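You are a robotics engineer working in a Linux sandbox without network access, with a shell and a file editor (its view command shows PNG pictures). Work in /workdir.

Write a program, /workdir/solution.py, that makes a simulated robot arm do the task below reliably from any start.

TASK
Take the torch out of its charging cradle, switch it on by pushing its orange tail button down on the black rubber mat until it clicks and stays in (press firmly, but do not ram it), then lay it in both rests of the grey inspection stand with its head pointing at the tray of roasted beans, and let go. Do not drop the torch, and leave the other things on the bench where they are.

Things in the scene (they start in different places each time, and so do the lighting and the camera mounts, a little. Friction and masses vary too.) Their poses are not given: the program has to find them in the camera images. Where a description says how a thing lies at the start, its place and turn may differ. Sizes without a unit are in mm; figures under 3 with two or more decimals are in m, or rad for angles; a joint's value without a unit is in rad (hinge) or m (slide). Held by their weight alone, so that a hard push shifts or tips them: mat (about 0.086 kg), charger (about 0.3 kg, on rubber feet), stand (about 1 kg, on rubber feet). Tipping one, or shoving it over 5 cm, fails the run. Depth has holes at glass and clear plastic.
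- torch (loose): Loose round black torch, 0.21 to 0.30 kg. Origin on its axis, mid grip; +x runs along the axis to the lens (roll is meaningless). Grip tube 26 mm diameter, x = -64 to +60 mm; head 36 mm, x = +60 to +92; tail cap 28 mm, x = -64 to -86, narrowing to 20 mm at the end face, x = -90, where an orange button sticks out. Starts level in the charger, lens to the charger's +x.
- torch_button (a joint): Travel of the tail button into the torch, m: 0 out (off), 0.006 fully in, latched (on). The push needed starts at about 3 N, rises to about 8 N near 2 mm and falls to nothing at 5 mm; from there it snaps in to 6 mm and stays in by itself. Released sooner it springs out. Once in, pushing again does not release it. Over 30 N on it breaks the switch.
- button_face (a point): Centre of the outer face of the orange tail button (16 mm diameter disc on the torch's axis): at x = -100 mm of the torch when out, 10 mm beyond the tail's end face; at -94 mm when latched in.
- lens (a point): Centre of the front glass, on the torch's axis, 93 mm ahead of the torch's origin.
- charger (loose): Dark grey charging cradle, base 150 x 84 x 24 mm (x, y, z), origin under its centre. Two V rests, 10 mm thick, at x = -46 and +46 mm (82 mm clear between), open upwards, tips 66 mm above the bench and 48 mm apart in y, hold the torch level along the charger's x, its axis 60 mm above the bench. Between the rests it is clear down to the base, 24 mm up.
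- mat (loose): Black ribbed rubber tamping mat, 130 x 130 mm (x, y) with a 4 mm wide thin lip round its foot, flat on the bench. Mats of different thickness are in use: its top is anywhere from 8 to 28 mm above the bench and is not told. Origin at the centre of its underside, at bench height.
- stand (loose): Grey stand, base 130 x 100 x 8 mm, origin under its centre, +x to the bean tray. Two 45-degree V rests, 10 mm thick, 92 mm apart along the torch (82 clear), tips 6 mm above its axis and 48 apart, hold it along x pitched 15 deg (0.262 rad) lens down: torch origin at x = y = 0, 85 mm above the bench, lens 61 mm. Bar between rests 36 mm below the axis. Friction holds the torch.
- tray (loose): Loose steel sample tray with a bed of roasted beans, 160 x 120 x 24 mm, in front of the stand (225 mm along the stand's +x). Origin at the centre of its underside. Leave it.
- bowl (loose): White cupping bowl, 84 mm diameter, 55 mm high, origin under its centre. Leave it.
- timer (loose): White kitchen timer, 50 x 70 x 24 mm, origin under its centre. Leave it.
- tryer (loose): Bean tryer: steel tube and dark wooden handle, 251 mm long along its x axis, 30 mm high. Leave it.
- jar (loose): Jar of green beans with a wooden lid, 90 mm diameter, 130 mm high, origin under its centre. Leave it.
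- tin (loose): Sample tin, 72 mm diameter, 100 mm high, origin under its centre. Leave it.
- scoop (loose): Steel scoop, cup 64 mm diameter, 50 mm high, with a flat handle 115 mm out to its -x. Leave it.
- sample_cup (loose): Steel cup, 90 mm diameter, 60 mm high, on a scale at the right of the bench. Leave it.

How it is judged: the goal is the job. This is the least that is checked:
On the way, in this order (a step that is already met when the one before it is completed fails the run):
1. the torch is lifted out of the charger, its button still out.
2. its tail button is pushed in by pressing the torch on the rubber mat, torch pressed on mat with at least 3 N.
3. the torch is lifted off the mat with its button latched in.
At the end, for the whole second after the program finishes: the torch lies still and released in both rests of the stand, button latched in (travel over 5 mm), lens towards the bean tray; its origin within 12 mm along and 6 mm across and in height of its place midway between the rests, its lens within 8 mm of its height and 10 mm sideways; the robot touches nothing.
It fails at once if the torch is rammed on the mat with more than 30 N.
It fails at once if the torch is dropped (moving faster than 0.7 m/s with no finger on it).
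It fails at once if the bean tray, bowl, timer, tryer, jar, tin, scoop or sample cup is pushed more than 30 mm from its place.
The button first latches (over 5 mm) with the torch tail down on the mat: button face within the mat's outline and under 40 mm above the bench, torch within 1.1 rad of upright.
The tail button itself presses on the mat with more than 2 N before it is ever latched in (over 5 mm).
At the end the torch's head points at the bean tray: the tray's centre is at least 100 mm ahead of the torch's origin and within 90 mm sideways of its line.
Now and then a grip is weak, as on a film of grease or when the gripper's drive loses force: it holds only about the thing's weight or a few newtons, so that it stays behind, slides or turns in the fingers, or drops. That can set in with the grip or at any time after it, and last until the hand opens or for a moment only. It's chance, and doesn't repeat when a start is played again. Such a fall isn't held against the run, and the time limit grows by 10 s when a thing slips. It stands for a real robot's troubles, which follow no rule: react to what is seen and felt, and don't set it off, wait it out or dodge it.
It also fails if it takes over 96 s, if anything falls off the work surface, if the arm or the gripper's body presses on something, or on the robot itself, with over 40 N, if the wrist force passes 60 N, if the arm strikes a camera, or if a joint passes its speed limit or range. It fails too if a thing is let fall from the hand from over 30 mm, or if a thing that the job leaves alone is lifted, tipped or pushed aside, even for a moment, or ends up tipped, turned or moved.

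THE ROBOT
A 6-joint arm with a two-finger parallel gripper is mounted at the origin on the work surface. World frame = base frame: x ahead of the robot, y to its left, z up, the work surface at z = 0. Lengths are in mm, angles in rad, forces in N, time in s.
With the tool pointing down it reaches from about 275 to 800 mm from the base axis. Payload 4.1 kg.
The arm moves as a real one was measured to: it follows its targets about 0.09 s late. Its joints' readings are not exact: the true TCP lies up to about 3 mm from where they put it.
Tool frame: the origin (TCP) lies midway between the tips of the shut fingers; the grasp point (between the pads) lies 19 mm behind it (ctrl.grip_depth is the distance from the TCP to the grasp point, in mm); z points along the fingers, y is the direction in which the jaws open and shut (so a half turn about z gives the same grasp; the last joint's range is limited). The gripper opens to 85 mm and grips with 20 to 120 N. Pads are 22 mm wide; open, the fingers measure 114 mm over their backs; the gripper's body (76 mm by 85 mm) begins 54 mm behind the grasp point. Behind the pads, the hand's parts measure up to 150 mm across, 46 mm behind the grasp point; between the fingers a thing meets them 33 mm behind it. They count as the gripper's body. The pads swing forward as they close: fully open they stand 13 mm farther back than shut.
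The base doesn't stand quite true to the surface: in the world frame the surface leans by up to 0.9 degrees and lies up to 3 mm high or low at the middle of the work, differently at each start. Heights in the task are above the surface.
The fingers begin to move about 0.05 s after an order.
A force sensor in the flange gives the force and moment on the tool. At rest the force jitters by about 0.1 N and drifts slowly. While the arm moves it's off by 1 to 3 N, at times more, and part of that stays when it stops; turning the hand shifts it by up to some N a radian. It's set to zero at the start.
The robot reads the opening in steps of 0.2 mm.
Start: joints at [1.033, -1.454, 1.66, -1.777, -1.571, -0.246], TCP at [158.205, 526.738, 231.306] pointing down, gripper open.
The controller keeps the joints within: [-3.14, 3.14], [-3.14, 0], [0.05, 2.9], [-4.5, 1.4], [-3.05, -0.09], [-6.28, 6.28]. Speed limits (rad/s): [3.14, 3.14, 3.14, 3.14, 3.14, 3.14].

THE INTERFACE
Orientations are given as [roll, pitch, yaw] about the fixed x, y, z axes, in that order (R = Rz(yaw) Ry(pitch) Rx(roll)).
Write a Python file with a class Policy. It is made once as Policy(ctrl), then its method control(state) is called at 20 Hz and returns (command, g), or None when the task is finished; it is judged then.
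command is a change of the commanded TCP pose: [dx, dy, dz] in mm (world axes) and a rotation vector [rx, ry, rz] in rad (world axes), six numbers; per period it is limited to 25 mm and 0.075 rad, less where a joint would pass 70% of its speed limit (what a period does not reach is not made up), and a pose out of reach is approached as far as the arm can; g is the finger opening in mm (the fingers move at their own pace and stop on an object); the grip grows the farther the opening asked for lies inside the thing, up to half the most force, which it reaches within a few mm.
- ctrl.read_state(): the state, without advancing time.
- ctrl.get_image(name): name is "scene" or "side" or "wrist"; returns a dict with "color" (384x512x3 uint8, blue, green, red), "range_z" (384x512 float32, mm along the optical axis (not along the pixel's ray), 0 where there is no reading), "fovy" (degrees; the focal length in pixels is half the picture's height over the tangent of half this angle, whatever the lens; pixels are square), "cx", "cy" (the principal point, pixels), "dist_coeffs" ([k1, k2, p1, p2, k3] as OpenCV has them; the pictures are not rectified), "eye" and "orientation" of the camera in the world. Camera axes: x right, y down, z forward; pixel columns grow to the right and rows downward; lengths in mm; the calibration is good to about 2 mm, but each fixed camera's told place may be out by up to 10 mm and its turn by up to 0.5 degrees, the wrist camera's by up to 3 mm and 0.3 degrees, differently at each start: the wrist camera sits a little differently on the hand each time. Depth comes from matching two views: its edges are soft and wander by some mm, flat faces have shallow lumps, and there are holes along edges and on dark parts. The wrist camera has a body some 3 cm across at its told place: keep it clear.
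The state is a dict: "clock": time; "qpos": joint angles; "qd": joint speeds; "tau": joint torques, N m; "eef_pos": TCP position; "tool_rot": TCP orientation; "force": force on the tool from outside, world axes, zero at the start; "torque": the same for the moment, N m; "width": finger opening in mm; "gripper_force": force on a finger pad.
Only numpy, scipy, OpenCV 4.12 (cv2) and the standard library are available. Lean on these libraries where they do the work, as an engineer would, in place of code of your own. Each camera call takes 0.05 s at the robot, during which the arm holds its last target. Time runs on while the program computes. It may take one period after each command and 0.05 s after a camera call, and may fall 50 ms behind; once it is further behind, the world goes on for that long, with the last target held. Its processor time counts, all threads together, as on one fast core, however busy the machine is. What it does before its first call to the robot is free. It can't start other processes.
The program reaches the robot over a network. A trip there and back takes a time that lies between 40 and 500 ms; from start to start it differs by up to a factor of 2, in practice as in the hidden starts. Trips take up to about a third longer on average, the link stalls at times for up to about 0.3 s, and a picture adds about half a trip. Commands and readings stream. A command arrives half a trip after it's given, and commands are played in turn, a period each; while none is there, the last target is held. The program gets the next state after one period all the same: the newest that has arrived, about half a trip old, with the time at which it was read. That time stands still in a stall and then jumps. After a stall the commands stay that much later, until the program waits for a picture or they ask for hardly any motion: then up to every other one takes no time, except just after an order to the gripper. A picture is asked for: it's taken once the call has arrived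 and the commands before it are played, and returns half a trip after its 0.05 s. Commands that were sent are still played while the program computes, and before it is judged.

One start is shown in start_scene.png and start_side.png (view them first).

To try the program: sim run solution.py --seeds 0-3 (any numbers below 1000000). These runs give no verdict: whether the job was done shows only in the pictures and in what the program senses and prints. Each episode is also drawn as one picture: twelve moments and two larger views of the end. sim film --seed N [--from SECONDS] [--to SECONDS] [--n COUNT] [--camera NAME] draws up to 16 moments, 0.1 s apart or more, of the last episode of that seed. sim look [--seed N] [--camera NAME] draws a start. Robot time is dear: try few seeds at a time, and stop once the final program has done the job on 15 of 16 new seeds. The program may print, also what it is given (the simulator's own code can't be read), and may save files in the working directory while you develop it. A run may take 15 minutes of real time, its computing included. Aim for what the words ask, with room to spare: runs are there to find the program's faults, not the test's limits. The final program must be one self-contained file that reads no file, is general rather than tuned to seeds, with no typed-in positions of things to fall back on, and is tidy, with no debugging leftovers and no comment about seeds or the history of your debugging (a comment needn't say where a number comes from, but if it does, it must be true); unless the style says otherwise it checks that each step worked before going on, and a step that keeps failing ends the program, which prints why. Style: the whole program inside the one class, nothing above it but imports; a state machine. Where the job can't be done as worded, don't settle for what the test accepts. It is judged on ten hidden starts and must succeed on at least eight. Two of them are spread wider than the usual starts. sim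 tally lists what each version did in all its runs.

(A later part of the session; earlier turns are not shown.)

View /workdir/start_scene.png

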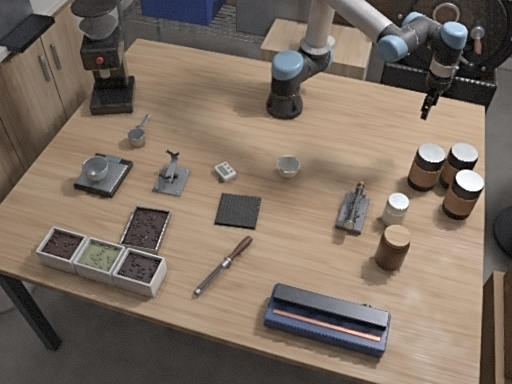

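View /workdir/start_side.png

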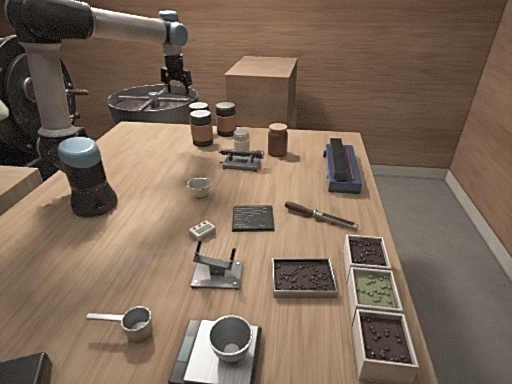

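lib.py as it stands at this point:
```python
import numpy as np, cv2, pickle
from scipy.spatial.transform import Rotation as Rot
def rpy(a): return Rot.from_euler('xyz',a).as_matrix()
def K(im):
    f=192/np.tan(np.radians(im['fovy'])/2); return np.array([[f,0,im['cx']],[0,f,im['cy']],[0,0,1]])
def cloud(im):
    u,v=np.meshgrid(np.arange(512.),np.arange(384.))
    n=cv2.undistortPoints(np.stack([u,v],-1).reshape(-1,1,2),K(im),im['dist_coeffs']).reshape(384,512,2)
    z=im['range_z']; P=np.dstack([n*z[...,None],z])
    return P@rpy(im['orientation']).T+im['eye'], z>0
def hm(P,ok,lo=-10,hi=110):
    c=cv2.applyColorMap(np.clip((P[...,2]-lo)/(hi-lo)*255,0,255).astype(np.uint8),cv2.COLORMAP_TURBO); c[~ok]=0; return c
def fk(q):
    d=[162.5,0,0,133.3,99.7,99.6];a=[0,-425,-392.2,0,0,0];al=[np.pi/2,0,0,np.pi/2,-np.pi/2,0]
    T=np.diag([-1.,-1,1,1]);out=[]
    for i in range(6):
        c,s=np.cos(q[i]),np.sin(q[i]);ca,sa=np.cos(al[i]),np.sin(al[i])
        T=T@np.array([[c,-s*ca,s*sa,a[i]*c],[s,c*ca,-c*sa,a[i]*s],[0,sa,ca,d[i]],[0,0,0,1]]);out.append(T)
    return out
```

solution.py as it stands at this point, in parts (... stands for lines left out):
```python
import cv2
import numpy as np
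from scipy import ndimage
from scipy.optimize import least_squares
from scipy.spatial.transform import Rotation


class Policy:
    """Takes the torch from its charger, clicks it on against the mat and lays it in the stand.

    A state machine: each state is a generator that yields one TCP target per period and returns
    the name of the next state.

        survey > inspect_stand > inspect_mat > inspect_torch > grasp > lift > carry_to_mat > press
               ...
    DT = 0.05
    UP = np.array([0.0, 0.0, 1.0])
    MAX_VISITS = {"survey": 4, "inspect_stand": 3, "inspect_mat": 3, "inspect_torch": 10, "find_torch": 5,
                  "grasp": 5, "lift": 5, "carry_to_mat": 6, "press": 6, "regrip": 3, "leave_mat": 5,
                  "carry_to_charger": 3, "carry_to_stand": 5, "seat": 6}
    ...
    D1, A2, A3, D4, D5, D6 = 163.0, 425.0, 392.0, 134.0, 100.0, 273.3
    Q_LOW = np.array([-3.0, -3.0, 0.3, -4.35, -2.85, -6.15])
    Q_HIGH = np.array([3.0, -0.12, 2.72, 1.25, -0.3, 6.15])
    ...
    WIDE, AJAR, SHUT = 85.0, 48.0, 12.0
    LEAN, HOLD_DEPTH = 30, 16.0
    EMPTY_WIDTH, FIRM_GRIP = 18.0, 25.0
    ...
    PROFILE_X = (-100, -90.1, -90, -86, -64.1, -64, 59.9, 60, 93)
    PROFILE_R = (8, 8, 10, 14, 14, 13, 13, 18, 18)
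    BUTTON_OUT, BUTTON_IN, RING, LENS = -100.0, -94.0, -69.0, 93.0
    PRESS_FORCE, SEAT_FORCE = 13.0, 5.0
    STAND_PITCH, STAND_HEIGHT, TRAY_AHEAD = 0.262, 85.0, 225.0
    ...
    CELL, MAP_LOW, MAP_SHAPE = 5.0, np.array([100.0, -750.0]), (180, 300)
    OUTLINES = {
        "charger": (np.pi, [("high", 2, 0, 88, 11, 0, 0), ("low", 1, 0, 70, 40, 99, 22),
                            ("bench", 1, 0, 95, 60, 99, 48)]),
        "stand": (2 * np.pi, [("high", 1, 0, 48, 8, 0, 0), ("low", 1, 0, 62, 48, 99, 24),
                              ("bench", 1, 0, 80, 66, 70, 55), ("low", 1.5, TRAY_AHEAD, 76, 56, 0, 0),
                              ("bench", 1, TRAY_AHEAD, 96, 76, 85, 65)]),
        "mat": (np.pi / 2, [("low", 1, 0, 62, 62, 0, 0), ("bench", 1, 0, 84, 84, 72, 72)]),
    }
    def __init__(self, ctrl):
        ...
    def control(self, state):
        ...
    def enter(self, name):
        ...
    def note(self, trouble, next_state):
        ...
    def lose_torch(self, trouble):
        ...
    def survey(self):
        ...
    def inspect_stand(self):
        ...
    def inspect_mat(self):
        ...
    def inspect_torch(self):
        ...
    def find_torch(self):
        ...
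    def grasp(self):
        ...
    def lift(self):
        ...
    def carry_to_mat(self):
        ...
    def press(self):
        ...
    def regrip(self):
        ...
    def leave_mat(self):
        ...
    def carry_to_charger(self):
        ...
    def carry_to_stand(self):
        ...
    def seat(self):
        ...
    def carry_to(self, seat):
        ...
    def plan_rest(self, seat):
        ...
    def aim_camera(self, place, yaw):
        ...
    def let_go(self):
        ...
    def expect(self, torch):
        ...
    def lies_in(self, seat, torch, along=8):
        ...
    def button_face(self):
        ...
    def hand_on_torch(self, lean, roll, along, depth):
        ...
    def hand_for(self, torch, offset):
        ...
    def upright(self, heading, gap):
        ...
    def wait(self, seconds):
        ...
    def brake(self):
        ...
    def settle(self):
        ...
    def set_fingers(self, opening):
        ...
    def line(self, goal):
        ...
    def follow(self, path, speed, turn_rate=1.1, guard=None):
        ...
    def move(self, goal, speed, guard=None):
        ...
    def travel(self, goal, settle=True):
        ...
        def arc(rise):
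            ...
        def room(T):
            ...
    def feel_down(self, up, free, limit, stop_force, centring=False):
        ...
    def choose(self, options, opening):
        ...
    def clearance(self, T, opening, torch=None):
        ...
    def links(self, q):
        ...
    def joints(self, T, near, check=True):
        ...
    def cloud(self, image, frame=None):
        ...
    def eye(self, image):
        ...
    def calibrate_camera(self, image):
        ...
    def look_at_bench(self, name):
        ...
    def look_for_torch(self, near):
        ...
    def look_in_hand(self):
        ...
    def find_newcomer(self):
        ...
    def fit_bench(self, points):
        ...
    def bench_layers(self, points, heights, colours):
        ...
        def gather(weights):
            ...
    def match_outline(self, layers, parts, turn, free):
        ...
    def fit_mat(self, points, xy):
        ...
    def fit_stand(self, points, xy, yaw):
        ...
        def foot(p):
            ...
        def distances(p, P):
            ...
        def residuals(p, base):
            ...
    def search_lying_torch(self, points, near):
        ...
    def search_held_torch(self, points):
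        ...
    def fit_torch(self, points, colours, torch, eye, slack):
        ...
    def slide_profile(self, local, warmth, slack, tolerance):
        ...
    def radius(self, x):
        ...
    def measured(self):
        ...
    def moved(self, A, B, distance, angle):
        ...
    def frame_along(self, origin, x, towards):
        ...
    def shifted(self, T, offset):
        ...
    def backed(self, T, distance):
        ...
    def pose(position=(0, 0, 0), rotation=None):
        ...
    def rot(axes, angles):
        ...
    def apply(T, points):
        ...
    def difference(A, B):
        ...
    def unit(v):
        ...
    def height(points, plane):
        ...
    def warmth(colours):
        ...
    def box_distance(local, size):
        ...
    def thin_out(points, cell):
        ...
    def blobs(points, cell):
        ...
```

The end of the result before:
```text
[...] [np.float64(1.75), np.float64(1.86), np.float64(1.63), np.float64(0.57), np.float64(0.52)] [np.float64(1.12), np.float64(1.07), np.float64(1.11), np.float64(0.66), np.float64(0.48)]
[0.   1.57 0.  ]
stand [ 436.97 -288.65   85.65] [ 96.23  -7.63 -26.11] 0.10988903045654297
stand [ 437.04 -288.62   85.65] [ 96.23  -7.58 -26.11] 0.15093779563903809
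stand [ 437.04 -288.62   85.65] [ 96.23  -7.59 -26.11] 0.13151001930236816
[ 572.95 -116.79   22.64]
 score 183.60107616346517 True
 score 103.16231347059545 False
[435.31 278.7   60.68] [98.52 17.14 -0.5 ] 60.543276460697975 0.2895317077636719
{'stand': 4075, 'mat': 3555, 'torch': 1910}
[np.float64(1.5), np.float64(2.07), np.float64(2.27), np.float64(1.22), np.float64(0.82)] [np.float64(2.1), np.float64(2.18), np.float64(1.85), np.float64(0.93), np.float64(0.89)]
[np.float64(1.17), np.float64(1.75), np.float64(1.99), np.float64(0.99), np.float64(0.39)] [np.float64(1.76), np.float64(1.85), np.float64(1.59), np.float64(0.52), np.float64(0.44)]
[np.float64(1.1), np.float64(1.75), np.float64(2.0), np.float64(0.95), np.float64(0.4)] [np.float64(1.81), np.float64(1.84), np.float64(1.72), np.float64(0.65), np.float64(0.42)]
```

```bash
cd /workdir; mkdir -p logs; cat > wrap.txt <<'E'

class Cam:
    def __init__(s,c,p): s.c=c; s.p=p
    def get_image(s,n):
        im=s.c.get_image(n); s.p.pics.append((n,s.p.state,s.p.reading,im)); return im
class Policy(Real):
    def __init__(s,ctrl):
        s.pics=[];s.log=[];s.ev=[]
        super().__init__(Cam(ctrl,s))
    def say(s,*a): print('  %.1f'%(s.reading['clock'] if s.reading else 0),*a)
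    def enter(s,n):
        s.ev.append('%s@%.1f'%(n,s.reading['clock'] if s.reading else 0)); super().enter(n)
    def fit_torch(s,*a):
        r=super().fit_torch(*a); s.sc=getattr(s,'sc',[])[-1:]+[round(r[0])]; return r
    def look_in_hand(s):
        r=super().look_in_hand()
        if r is not None:
            H=np.linalg.inv(s.held)
            s.say(s.state,'held',np.round(H[:3,3],1),'lean %.1f'%np.degrees(np.arctan2(-H[0,2],-H[2,2])),'skew %.1f'%np.degrees(s.held[1,0]),'score',s.sc[-1],'out',s.button_out,'w %.1f F %.0f'%(s.reading['width'],s.reading['gripper_force']))
        else: s.say('in hand: none',s.sc)
        return r
    def look_for_torch(s,near):
        T=super().look_for_torch(near)
        if T is not None and s.switched_on:
            L=np.linalg.inv(s.stand)@T; s.say('in stand',np.round(L[:3,3],1),np.round(np.degrees(L[1:3,0]),1),'out',s.button_out,s.sc)
        elif T is None or s.charger is not None: s.say('torch',None if T is None else np.round(T[:3,3]),s.sc)
        return T
    def feel_down(s,*a,**k):
        n=len(s.log);z=s.target[2,3]
        r=yield from super().feel_down(*a,**k)
        s.say(s.state,'feel',r,'free %.1f went %.1f'%(a[1],z-s.target[2,3]),'dF',np.round(s.reading['force']-s.log[n+3][1]['force'],1),'t %.1f'%((len(s.log)-n)*.05))
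        return r
    def hook(s,r): return r
    def control(s,st):
        import pickle,traceback
        try: r=s.hook(super().control(st))
        except Exception: traceback.print_exc(file=__import__('sys').stdout); r=None
        s.log.append((s.state,st,s.target,s.opening))
        if r is None:
            tag='%d'%(abs(hash(tuple(np.round(s.pics[0][3]['eye'],3))))%100000)
            print(tag,' '.join(s.ev))
            pickle.dump(dict(pics=s.pics,log=s.log,camera=s.camera,stand=s.stand,mat=s.mat,charger=s.charger),open('/workdir/logs/%s.pkl'%tag,'wb'))
        return r
E
cat > mkdev.sh <<'E'
sed 's/^class Policy:/class Real:/' solution.py > dev.py; cat wrap.txt $1 >> dev.py
E
sh mkdev.sh; time sim run dev.py --seeds 1
```

```text
seed 1: ran (90.05 s, 0.57 s of it while the program computed)
  peaks (forces smoothed over 0.04 s; joint_speed as a share of its limit): {'wrist_N': 6.32, 'joint_speed': 0.47}
  printed:
      14.8 lift held [ -7.6   0.1 -13.7] lean 30.4 skew 0.1 score 131 out True w 24.3 F 59
      18.8 carry_to_mat held [ -7.6   0.  -13.9] lean 30.4 skew 0.0 score 131 out True w 24.3 F 59
      20.7 press held [ -7.6   0.1 -13.9] lean 30.4 skew 0.0 score 130 out True w 24.3 F 59
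      36.5 press feel False free 15.8 went 16.7 dF [-0.1  0.9  7. ] t 15.2
    36.5 s, press: the torch slides in the fingers when pressed
      36.5 regrip held [ -7.6  -0.  -13.9] lean 30.4 skew 0.1 score 127 out False w 24.3 F 59
      38.5 regrip held [-11.6   0.  -12.4] lean 30.6 skew 0.1 score 128 out True w 24.3 F 59
      39.7 press held [-11.6   0.  -12.4] lean 30.6 skew 0.0 score 128 out True w 24.3 F 59
      55.5 press feel False free 17.6 went 20.8 dF [ 0.7 -0.2  9.4] t 15.2
    55.5 s, press: the torch slides in the fingers when pressed
      55.5 regrip held [-11.1   0.  -12.4] lean 30.6 skew 0.0 score 117 out False w 24.3 F 59
      57.6 regrip held [-11.6   0.  -12. ] lean 30.6 skew -0.0 score 118 out False w 24.8 F 35
      58.8 press held [-11.6   0.  -11.9] lean 30.6 skew -0.0 score 118 out False w 24.8 F 35
      69.4 press feel False free 11.5 went 19.7 dF [-0.6 -0.9  5. ] t 10.1
    69.4 s, press: the torch slides in the fingers when pressed
      69.4 regrip held [-16.7   0.  -10.7] lean 31.1 skew -0.0 score 115 out False w 24.8 F 34
      71.4 regrip held [-16.7   0.  -10.4] lean 31.2 skew -0.1 score 115 out False w 24.1 F 59
      72.6 press held [-16.7   0.  -10.4] lean 31.2 skew -0.2 score 115 out False w 24.1 F 59
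      88.4 press feel False free 11.5 went 15.2 dF [-0.6 -0.2  8.2] t 15.2
    88.4 s, press: the torch slides in the fingers when pressed
    Giving up after 3 tries of 'regrip': the torch slides in the fingers when pressed.
    40028 survey@0.0 inspect_stand@1.8 inspect_mat@4.9 inspect_torch@7.2 grasp@9.5 lift@13.5 carry_to_mat@14.8 press@18.8 regrip@36.5 press@38.5 regrip@55.5 press@57.6 regrip@69.4 press@71.4 regrip@88.4
seed 1 drawn, picture: /workdir/pics/film_15_1.png
1 run

real	4m43.554s
user	0m0.044s
sys	0m0.025s
```

```bash
cd /workdir; cat > pl.py <<'E'
from lib import *
import sys
d=pickle.load(open('logs/%s.pkl'%sys.argv[1],'rb'));a,b,k=float(sys.argv[2]),float(sys.argv[3]),int(sys.argv[4])
for n,st,T,g in [l for l in d['log'] if a<=l[1]['clock']<=b][::k]:
    print('%.2f %s cmd %.2f z %.2f F %s w %.1f/%.0f gf %.1f'%(st['clock'],n,T[2,3],st['eef_pos'][2],st['force'].round(1),st['width'],g,st['gripper_force']))
E
python3 pl.py 40028 20.6 38.6 5; echo; python3 pl.py 40028 50 72 10; python3 -c "
from lib import *
d=pickle.load(open('logs/40028.pkl','rb'));p=[x[3]['color'] for x in d['pics'][6:15]]
cv2.imwrite('m.png',np.vstack([np.hstack(p[i:i+3]) for i in(0,3,6)]))"
```

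View /workdir/m.png

View /workdir/pics/film_15_1.png

```text
20.63 press cmd 133.13 z 133.52 F [-5.1  2.8 -1.8] w 24.3/12 gf 59.0
21.47 press cmd 132.33 z 132.91 F [-5.4  2.7 -1.3] w 24.3/12 gf 59.0
21.70 press cmd 129.14 z 132.93 F [-5.3  2.7 -1. ] w 24.3/12 gf 59.0
21.96 press cmd 128.25 z 131.52 F [-5.9  2.8 -1.7] w 24.3/12 gf 59.0
22.21 press cmd 125.16 z 128.95 F [-5.2  3.4 -1.9] w 24.3/12 gf 59.0
22.47 press cmd 123.93 z 127.71 F [-5.4  3.4 -1.4] w 24.3/12 gf 59.0
22.68 press cmd 121.24 z 125.02 F [-5.4  3.9 -1.4] w 24.3/12 gf 59.0
22.95 press cmd 119.99 z 123.77 F [-5.   4.6 -0.9] w 24.3/12 gf 59.0
23.19 press cmd 117.43 z 121.21 F [-5.3  4.3 -1.6] w 24.3/12 gf 59.0
23.43 press cmd 117.33 z 120.12 F [-5.3  4.1  1.7] w 24.3/12 gf 59.0
23.72 press cmd 117.33 z 117.84 F [-5.   3.7  5.9] w 24.3/12 gf 59.2
23.93 press cmd 117.26 z 117.76 F [-4.7  3.7  6. ] w 24.3/12 gf 59.2
24.20 press cmd 117.25 z 117.73 F [-4.6  3.8  6.1] w 24.3/12 gf 59.2
24.47 press cmd 117.21 z 117.70 F [-4.8  3.8  6.1] w 24.3/12 gf 59.2
24.72 press cmd 117.21 z 117.70 F [-4.5  4.2  6. ] w 24.3/12 gf 59.2
24.97 press cmd 117.18 z 117.66 F [-4.6  4.   6.2] w 24.3/12 gf 59.2
25.22 press cmd 117.17 z 117.66 F [-4.5  4.2  6. ] w 24.3/12 gf 59.2
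25.46 press cmd 117.14 z 117.64 F [-4.6  3.8  6.1] w 24.3/12 gf 59.2
25.66 press cmd 117.14 z 117.62 F [-4.7  3.9  6.1] w 24.3/12 gf 59.2
25.95 press cmd 117.11 z 117.60 F [-4.4  4.2  6.4] w 24.3/12 gf 59.2
26.21 press cmd 117.09 z 117.59 F [-4.1  4.1  6.1] w 24.3/12 gf 59.2
26.43 press cmd 117.07 z 117.57 F [-4.4  3.7  6. ] w 24.3/12 gf 59.2
26.72 press cmd 117.06 z 117.55 F [-4.3  4.1  5.9] w 24.3/12 gf 59.2
26.94 press cmd 117.05 z 117.55 F [-4.5  4.   5.9] w 24.3/12 gf 59.2
27.20 press cmd 117.04 z 117.53 F [-4.4  3.8  6.1] w 24.3/12 gf 59.2
27.44 press cmd 117.02 z 117.52 F [-4.5  4.   6.1] w 24.3/12 gf 59.2
27.71 press cmd 117.02 z 117.51 F [-4.3  3.8  5.9] w 24.3/12 gf 59.2
27.93 press cmd 116.99 z 117.49 F [-4.3  4.   6. ] w 24.3/12 gf 59.2
28.19 press cmd 116.98 z 117.49 F [-4.2  4.1  6.1] w 24.3/12 gf 59.2
28.44 press cmd 116.96 z 117.45 F [-4.   3.7  6.1] w 24.3/12 gf 59.2
28.71 press cmd 116.96 z 117.46 F [-4.3  3.8  5.7] w 24.3/12 gf 59.2
28.96 press cmd 116.93 z 117.42 F [-4.1  3.7  6.1] w 24.3/12 gf 59.2
29.18 press cmd 116.93 z 117.42 F [-4.5  3.8  6.2] w 24.3/12 gf 59.2
29.44 press cmd 116.90 z 117.39 F [-4.2  3.8  5.9] w 24.3/12 gf 59.2
29.70 press cmd 116.90 z 117.38 F [-4.3  3.8  5.8] w 24.3/12 gf 59.2
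29.96 press cmd 116.89 z 117.39 F [-4.3  3.8  5.9] w 24.3/12 gf 59.2
30.22 press cmd 116.88 z 117.37 F [-4.4  3.9  6.1] w 24.3/12 gf 59.2
30.47 press cmd 116.85 z 117.35 F [-4.1  3.9  6. ] w 24.3/12 gf 59.2
30.71 press cmd 116.84 z 117.33 F [-4.3  4.   6.2] w 24.3/12 gf 59.2
30.96 press cmd 116.82 z 117.32 F [-4.2  4.   5.9] w 24.3/12 gf 59.2
31.22 press cmd 116.82 z 117.32 F [-4.1  4.1  6.2] w 24.3/12 gf 59.2
31.45 press cmd 116.79 z 117.27 F [-4.5  3.8  6. ] w 24.3/12 gf 59.2
31.71 press cmd 116.79 z 117.28 F [-4.2  4.   5.7] w 24.3/12 gf 59.2
31.96 press cmd 116.76 z 117.25 F [-4.4  4.   6.1] w 24.3/12 gf 59.2
32.22 press cmd 116.76 z 117.24 F [-4.6  3.9  6.1] w 24.3/12 gf 59.2
32.46 press cmd 116.74 z 117.23 F [-4.8  4.   5.9] w 24.3/12 gf 59.2
32.72 press cmd 116.73 z 117.22 F [-4.7  4.1  6.1] w 24.3/12 gf 59.2
32.97 press cmd 116.72 z 117.20 F [-4.7  3.7  6.2] w 24.3/12 gf 59.2
33.19 press cmd 116.70 z 117.18 F [-4.6  4.   6. ] w 24.3/12 gf 59.2
33.47 press cmd 116.69 z 117.17 F [-4.7  4.   6.2] w 24.3/12 gf 59.2
33.70 press cmd 116.67 z 117.15 F [-4.9  4.   6. ] w 24.3/12 gf 59.2
33.97 press cmd 116.66 z 117.14 F [-4.8  3.6  5.9] w 24.3/12 gf 59.2
34.22 press cmd 116.63 z 117.12 F [-4.9  3.6  5.8] w 24.3/12 gf 59.2
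34.45 press cmd 116.63 z 117.12 F [-4.8  3.9  6. ] w 24.3/12 gf 59.2
34.72 press cmd 116.60 z 117.09 F [-4.7  3.9  6. ] w 24.3/12 gf 59.2
34.96 press cmd 116.59 z 117.09 F [-4.7  3.5  6.1] w 24.3/12 gf 59.2
35.22 press cmd 116.56 z 117.04 F [-4.9  3.7  6. ] w 24.3/12 gf 59.2
35.42 press cmd 116.55 z 117.04 F [-4.7  3.7  6.3] w 24.3/12 gf 59.2
35.70 press cmd 116.52 z 117.01 F [-4.9  3.8  6.1] w 24.3/12 gf 59.2
35.95 press cmd 116.50 z 116.98 F [-5.   3.7  6.2] w 24.3/12 gf 59.2
36.19 press cmd 116.49 z 116.97 F [-5.1  3.8  6.3] w 24.3/12 gf 59.2
36.47 regrip cmd 116.46 z 116.95 F [-5.3  3.7  6.1] w 24.3/32 gf 59.2
37.24 regrip cmd 116.46 z 116.90 F [-4.9  3.6  6.2] w 24.3/32 gf 59.2
37.50 regrip cmd 116.46 z 116.51 F [-5.1  3.9  1. ] w 32.3/12 gf 0.0
37.69 regrip cmd 122.30 z 116.47 F [-4.8  3.5  0.8] w 32.3/12 gf 0.0
37.98 regrip cmd 130.46 z 116.52 F [-4.9  3.4  1. ] w 24.3/12 gf 58.7
38.25 regrip cmd 130.46 z 122.71 F [-4.1  3.5 -2.3] w 24.3/12 gf 58.8
38.50 press cmd 130.48 z 130.16 F [-5.1  3.  -2. ] w 24.3/12 gf 58.8

50.00 press cmd 111.77 z 112.28 F [-4.7  3.1  2.6] w 24.3/12 gf 58.9
50.49 press cmd 111.05 z 111.56 F [-5.3  3.3 -0.7] w 24.3/12 gf 58.9
51.02 press cmd 110.30 z 110.81 F [-5.   3.3 -0.3] w 24.3/12 gf 58.9
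51.52 press cmd 110.09 z 110.60 F [-5.6  3.1  5.8] w 24.3/12 gf 59.0
52.02 press cmd 110.03 z 110.55 F [-5.4  3.1  7.1] w 24.3/12 gf 59.1
52.52 press cmd 110.02 z 110.54 F [-5.1  3.   7.6] w 24.3/12 gf 59.1
53.02 press cmd 110.01 z 110.54 F [-5.3  3.1  7.6] w 24.3/12 gf 59.1
53.52 press cmd 110.01 z 110.54 F [-5.1  3.5  7.6] w 24.3/12 gf 59.1
54.02 press cmd 110.01 z 110.55 F [-5.2  3.1  7.8] w 24.3/12 gf 59.1
54.52 press cmd 110.01 z 110.54 F [-5.1  3.6  7.4] w 24.3/12 gf 59.1
54.99 press cmd 110.01 z 110.55 F [-5.3  3.3  7.6] w 24.3/12 gf 59.1
55.51 regrip cmd 110.01 z 110.53 F [-4.9  3.7  7.2] w 24.3/32 gf 59.1
56.58 regrip cmd 110.01 z 110.05 F [-4.7  3.4  0.9] w 32.3/12 gf 0.0
57.08 regrip cmd 124.01 z 110.18 F [-4.8  3.2  0.8] w 24.3/12 gf 58.8
57.57 press cmd 124.06 z 123.75 F [-5.3  4.2 -1.7] w 24.8/12 gf 34.6
58.62 press cmd 124.70 z 124.00 F [-5.2  4.5 -1.6] w 24.8/12 gf 34.6
59.66 press cmd 121.50 z 124.51 F [-5.   4.1 -2.3] w 24.8/12 gf 34.6
60.16 press cmd 117.71 z 121.50 F [-5.7  3.6 -2.3] w 24.8/12 gf 34.6
60.67 press cmd 113.19 z 116.91 F [-5.2  3.8 -2.3] w 24.8/12 gf 34.6
61.17 press cmd 112.51 z 113.01 F [-5.5  3.5 -1.7] w 24.8/12 gf 34.6
61.62 press cmd 111.95 z 112.45 F [-5.5  3.3 -1.2] w 24.8/12 gf 34.6
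62.17 press cmd 111.19 z 111.69 F [-5.3  3.6 -1.5] w 24.8/12 gf 34.6
62.67 press cmd 110.47 z 110.98 F [-5.1  3.7 -1.4] w 24.8/12 gf 34.6
63.17 press cmd 109.77 z 110.28 F [-4.8  3.7 -1.8] w 24.8/12 gf 34.7
63.63 press cmd 109.42 z 109.92 F [-4.5  3.4  2.4] w 24.8/12 gf 34.6
64.16 press cmd 109.01 z 109.52 F [-4.8  3.1  2.1] w 24.8/12 gf 34.5
64.66 press cmd 108.64 z 109.14 F [-4.7  3.2  2.5] w 24.8/12 gf 34.5
65.14 press cmd 108.28 z 108.78 F [-4.8  3.5  2.1] w 24.8/12 gf 34.4
65.67 press cmd 107.90 z 108.40 F [-4.7  3.6  2.3] w 24.8/12 gf 34.3
66.16 press cmd 107.52 z 108.02 F [-4.9  3.3  2.3] w 24.8/12 gf 34.2
66.67 press cmd 107.13 z 107.63 F [-4.7  3.5  2.1] w 24.8/12 gf 34.1
67.12 press cmd 106.75 z 107.25 F [-5.4  3.4  2.2] w 24.8/12 gf 34.0
67.66 press cmd 106.34 z 106.85 F [-5.1  3.3  2. ] w 24.8/12 gf 34.0
68.17 press cmd 105.93 z 106.43 F [-4.9  4.   2.1] w 24.8/12 gf 33.8
68.65 press cmd 105.54 z 106.05 F [-5.3  3.3  2.1] w 24.8/12 gf 33.9
69.17 press cmd 105.13 z 105.63 F [-4.8  3.3  2.6] w 24.8/12 gf 33.9
70.22 regrip cmd 105.02 z 105.13 F [-5.6  2.8  2.5] w 24.8/12 gf 34.0
70.73 regrip cmd 113.18 z 105.15 F [-5.7  2.8  2.7] w 24.1/12 gf 58.7
71.22 regrip cmd 119.02 z 113.87 F [-5.6  2.9 -2.9] w 24.1/12 gf 58.8
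```

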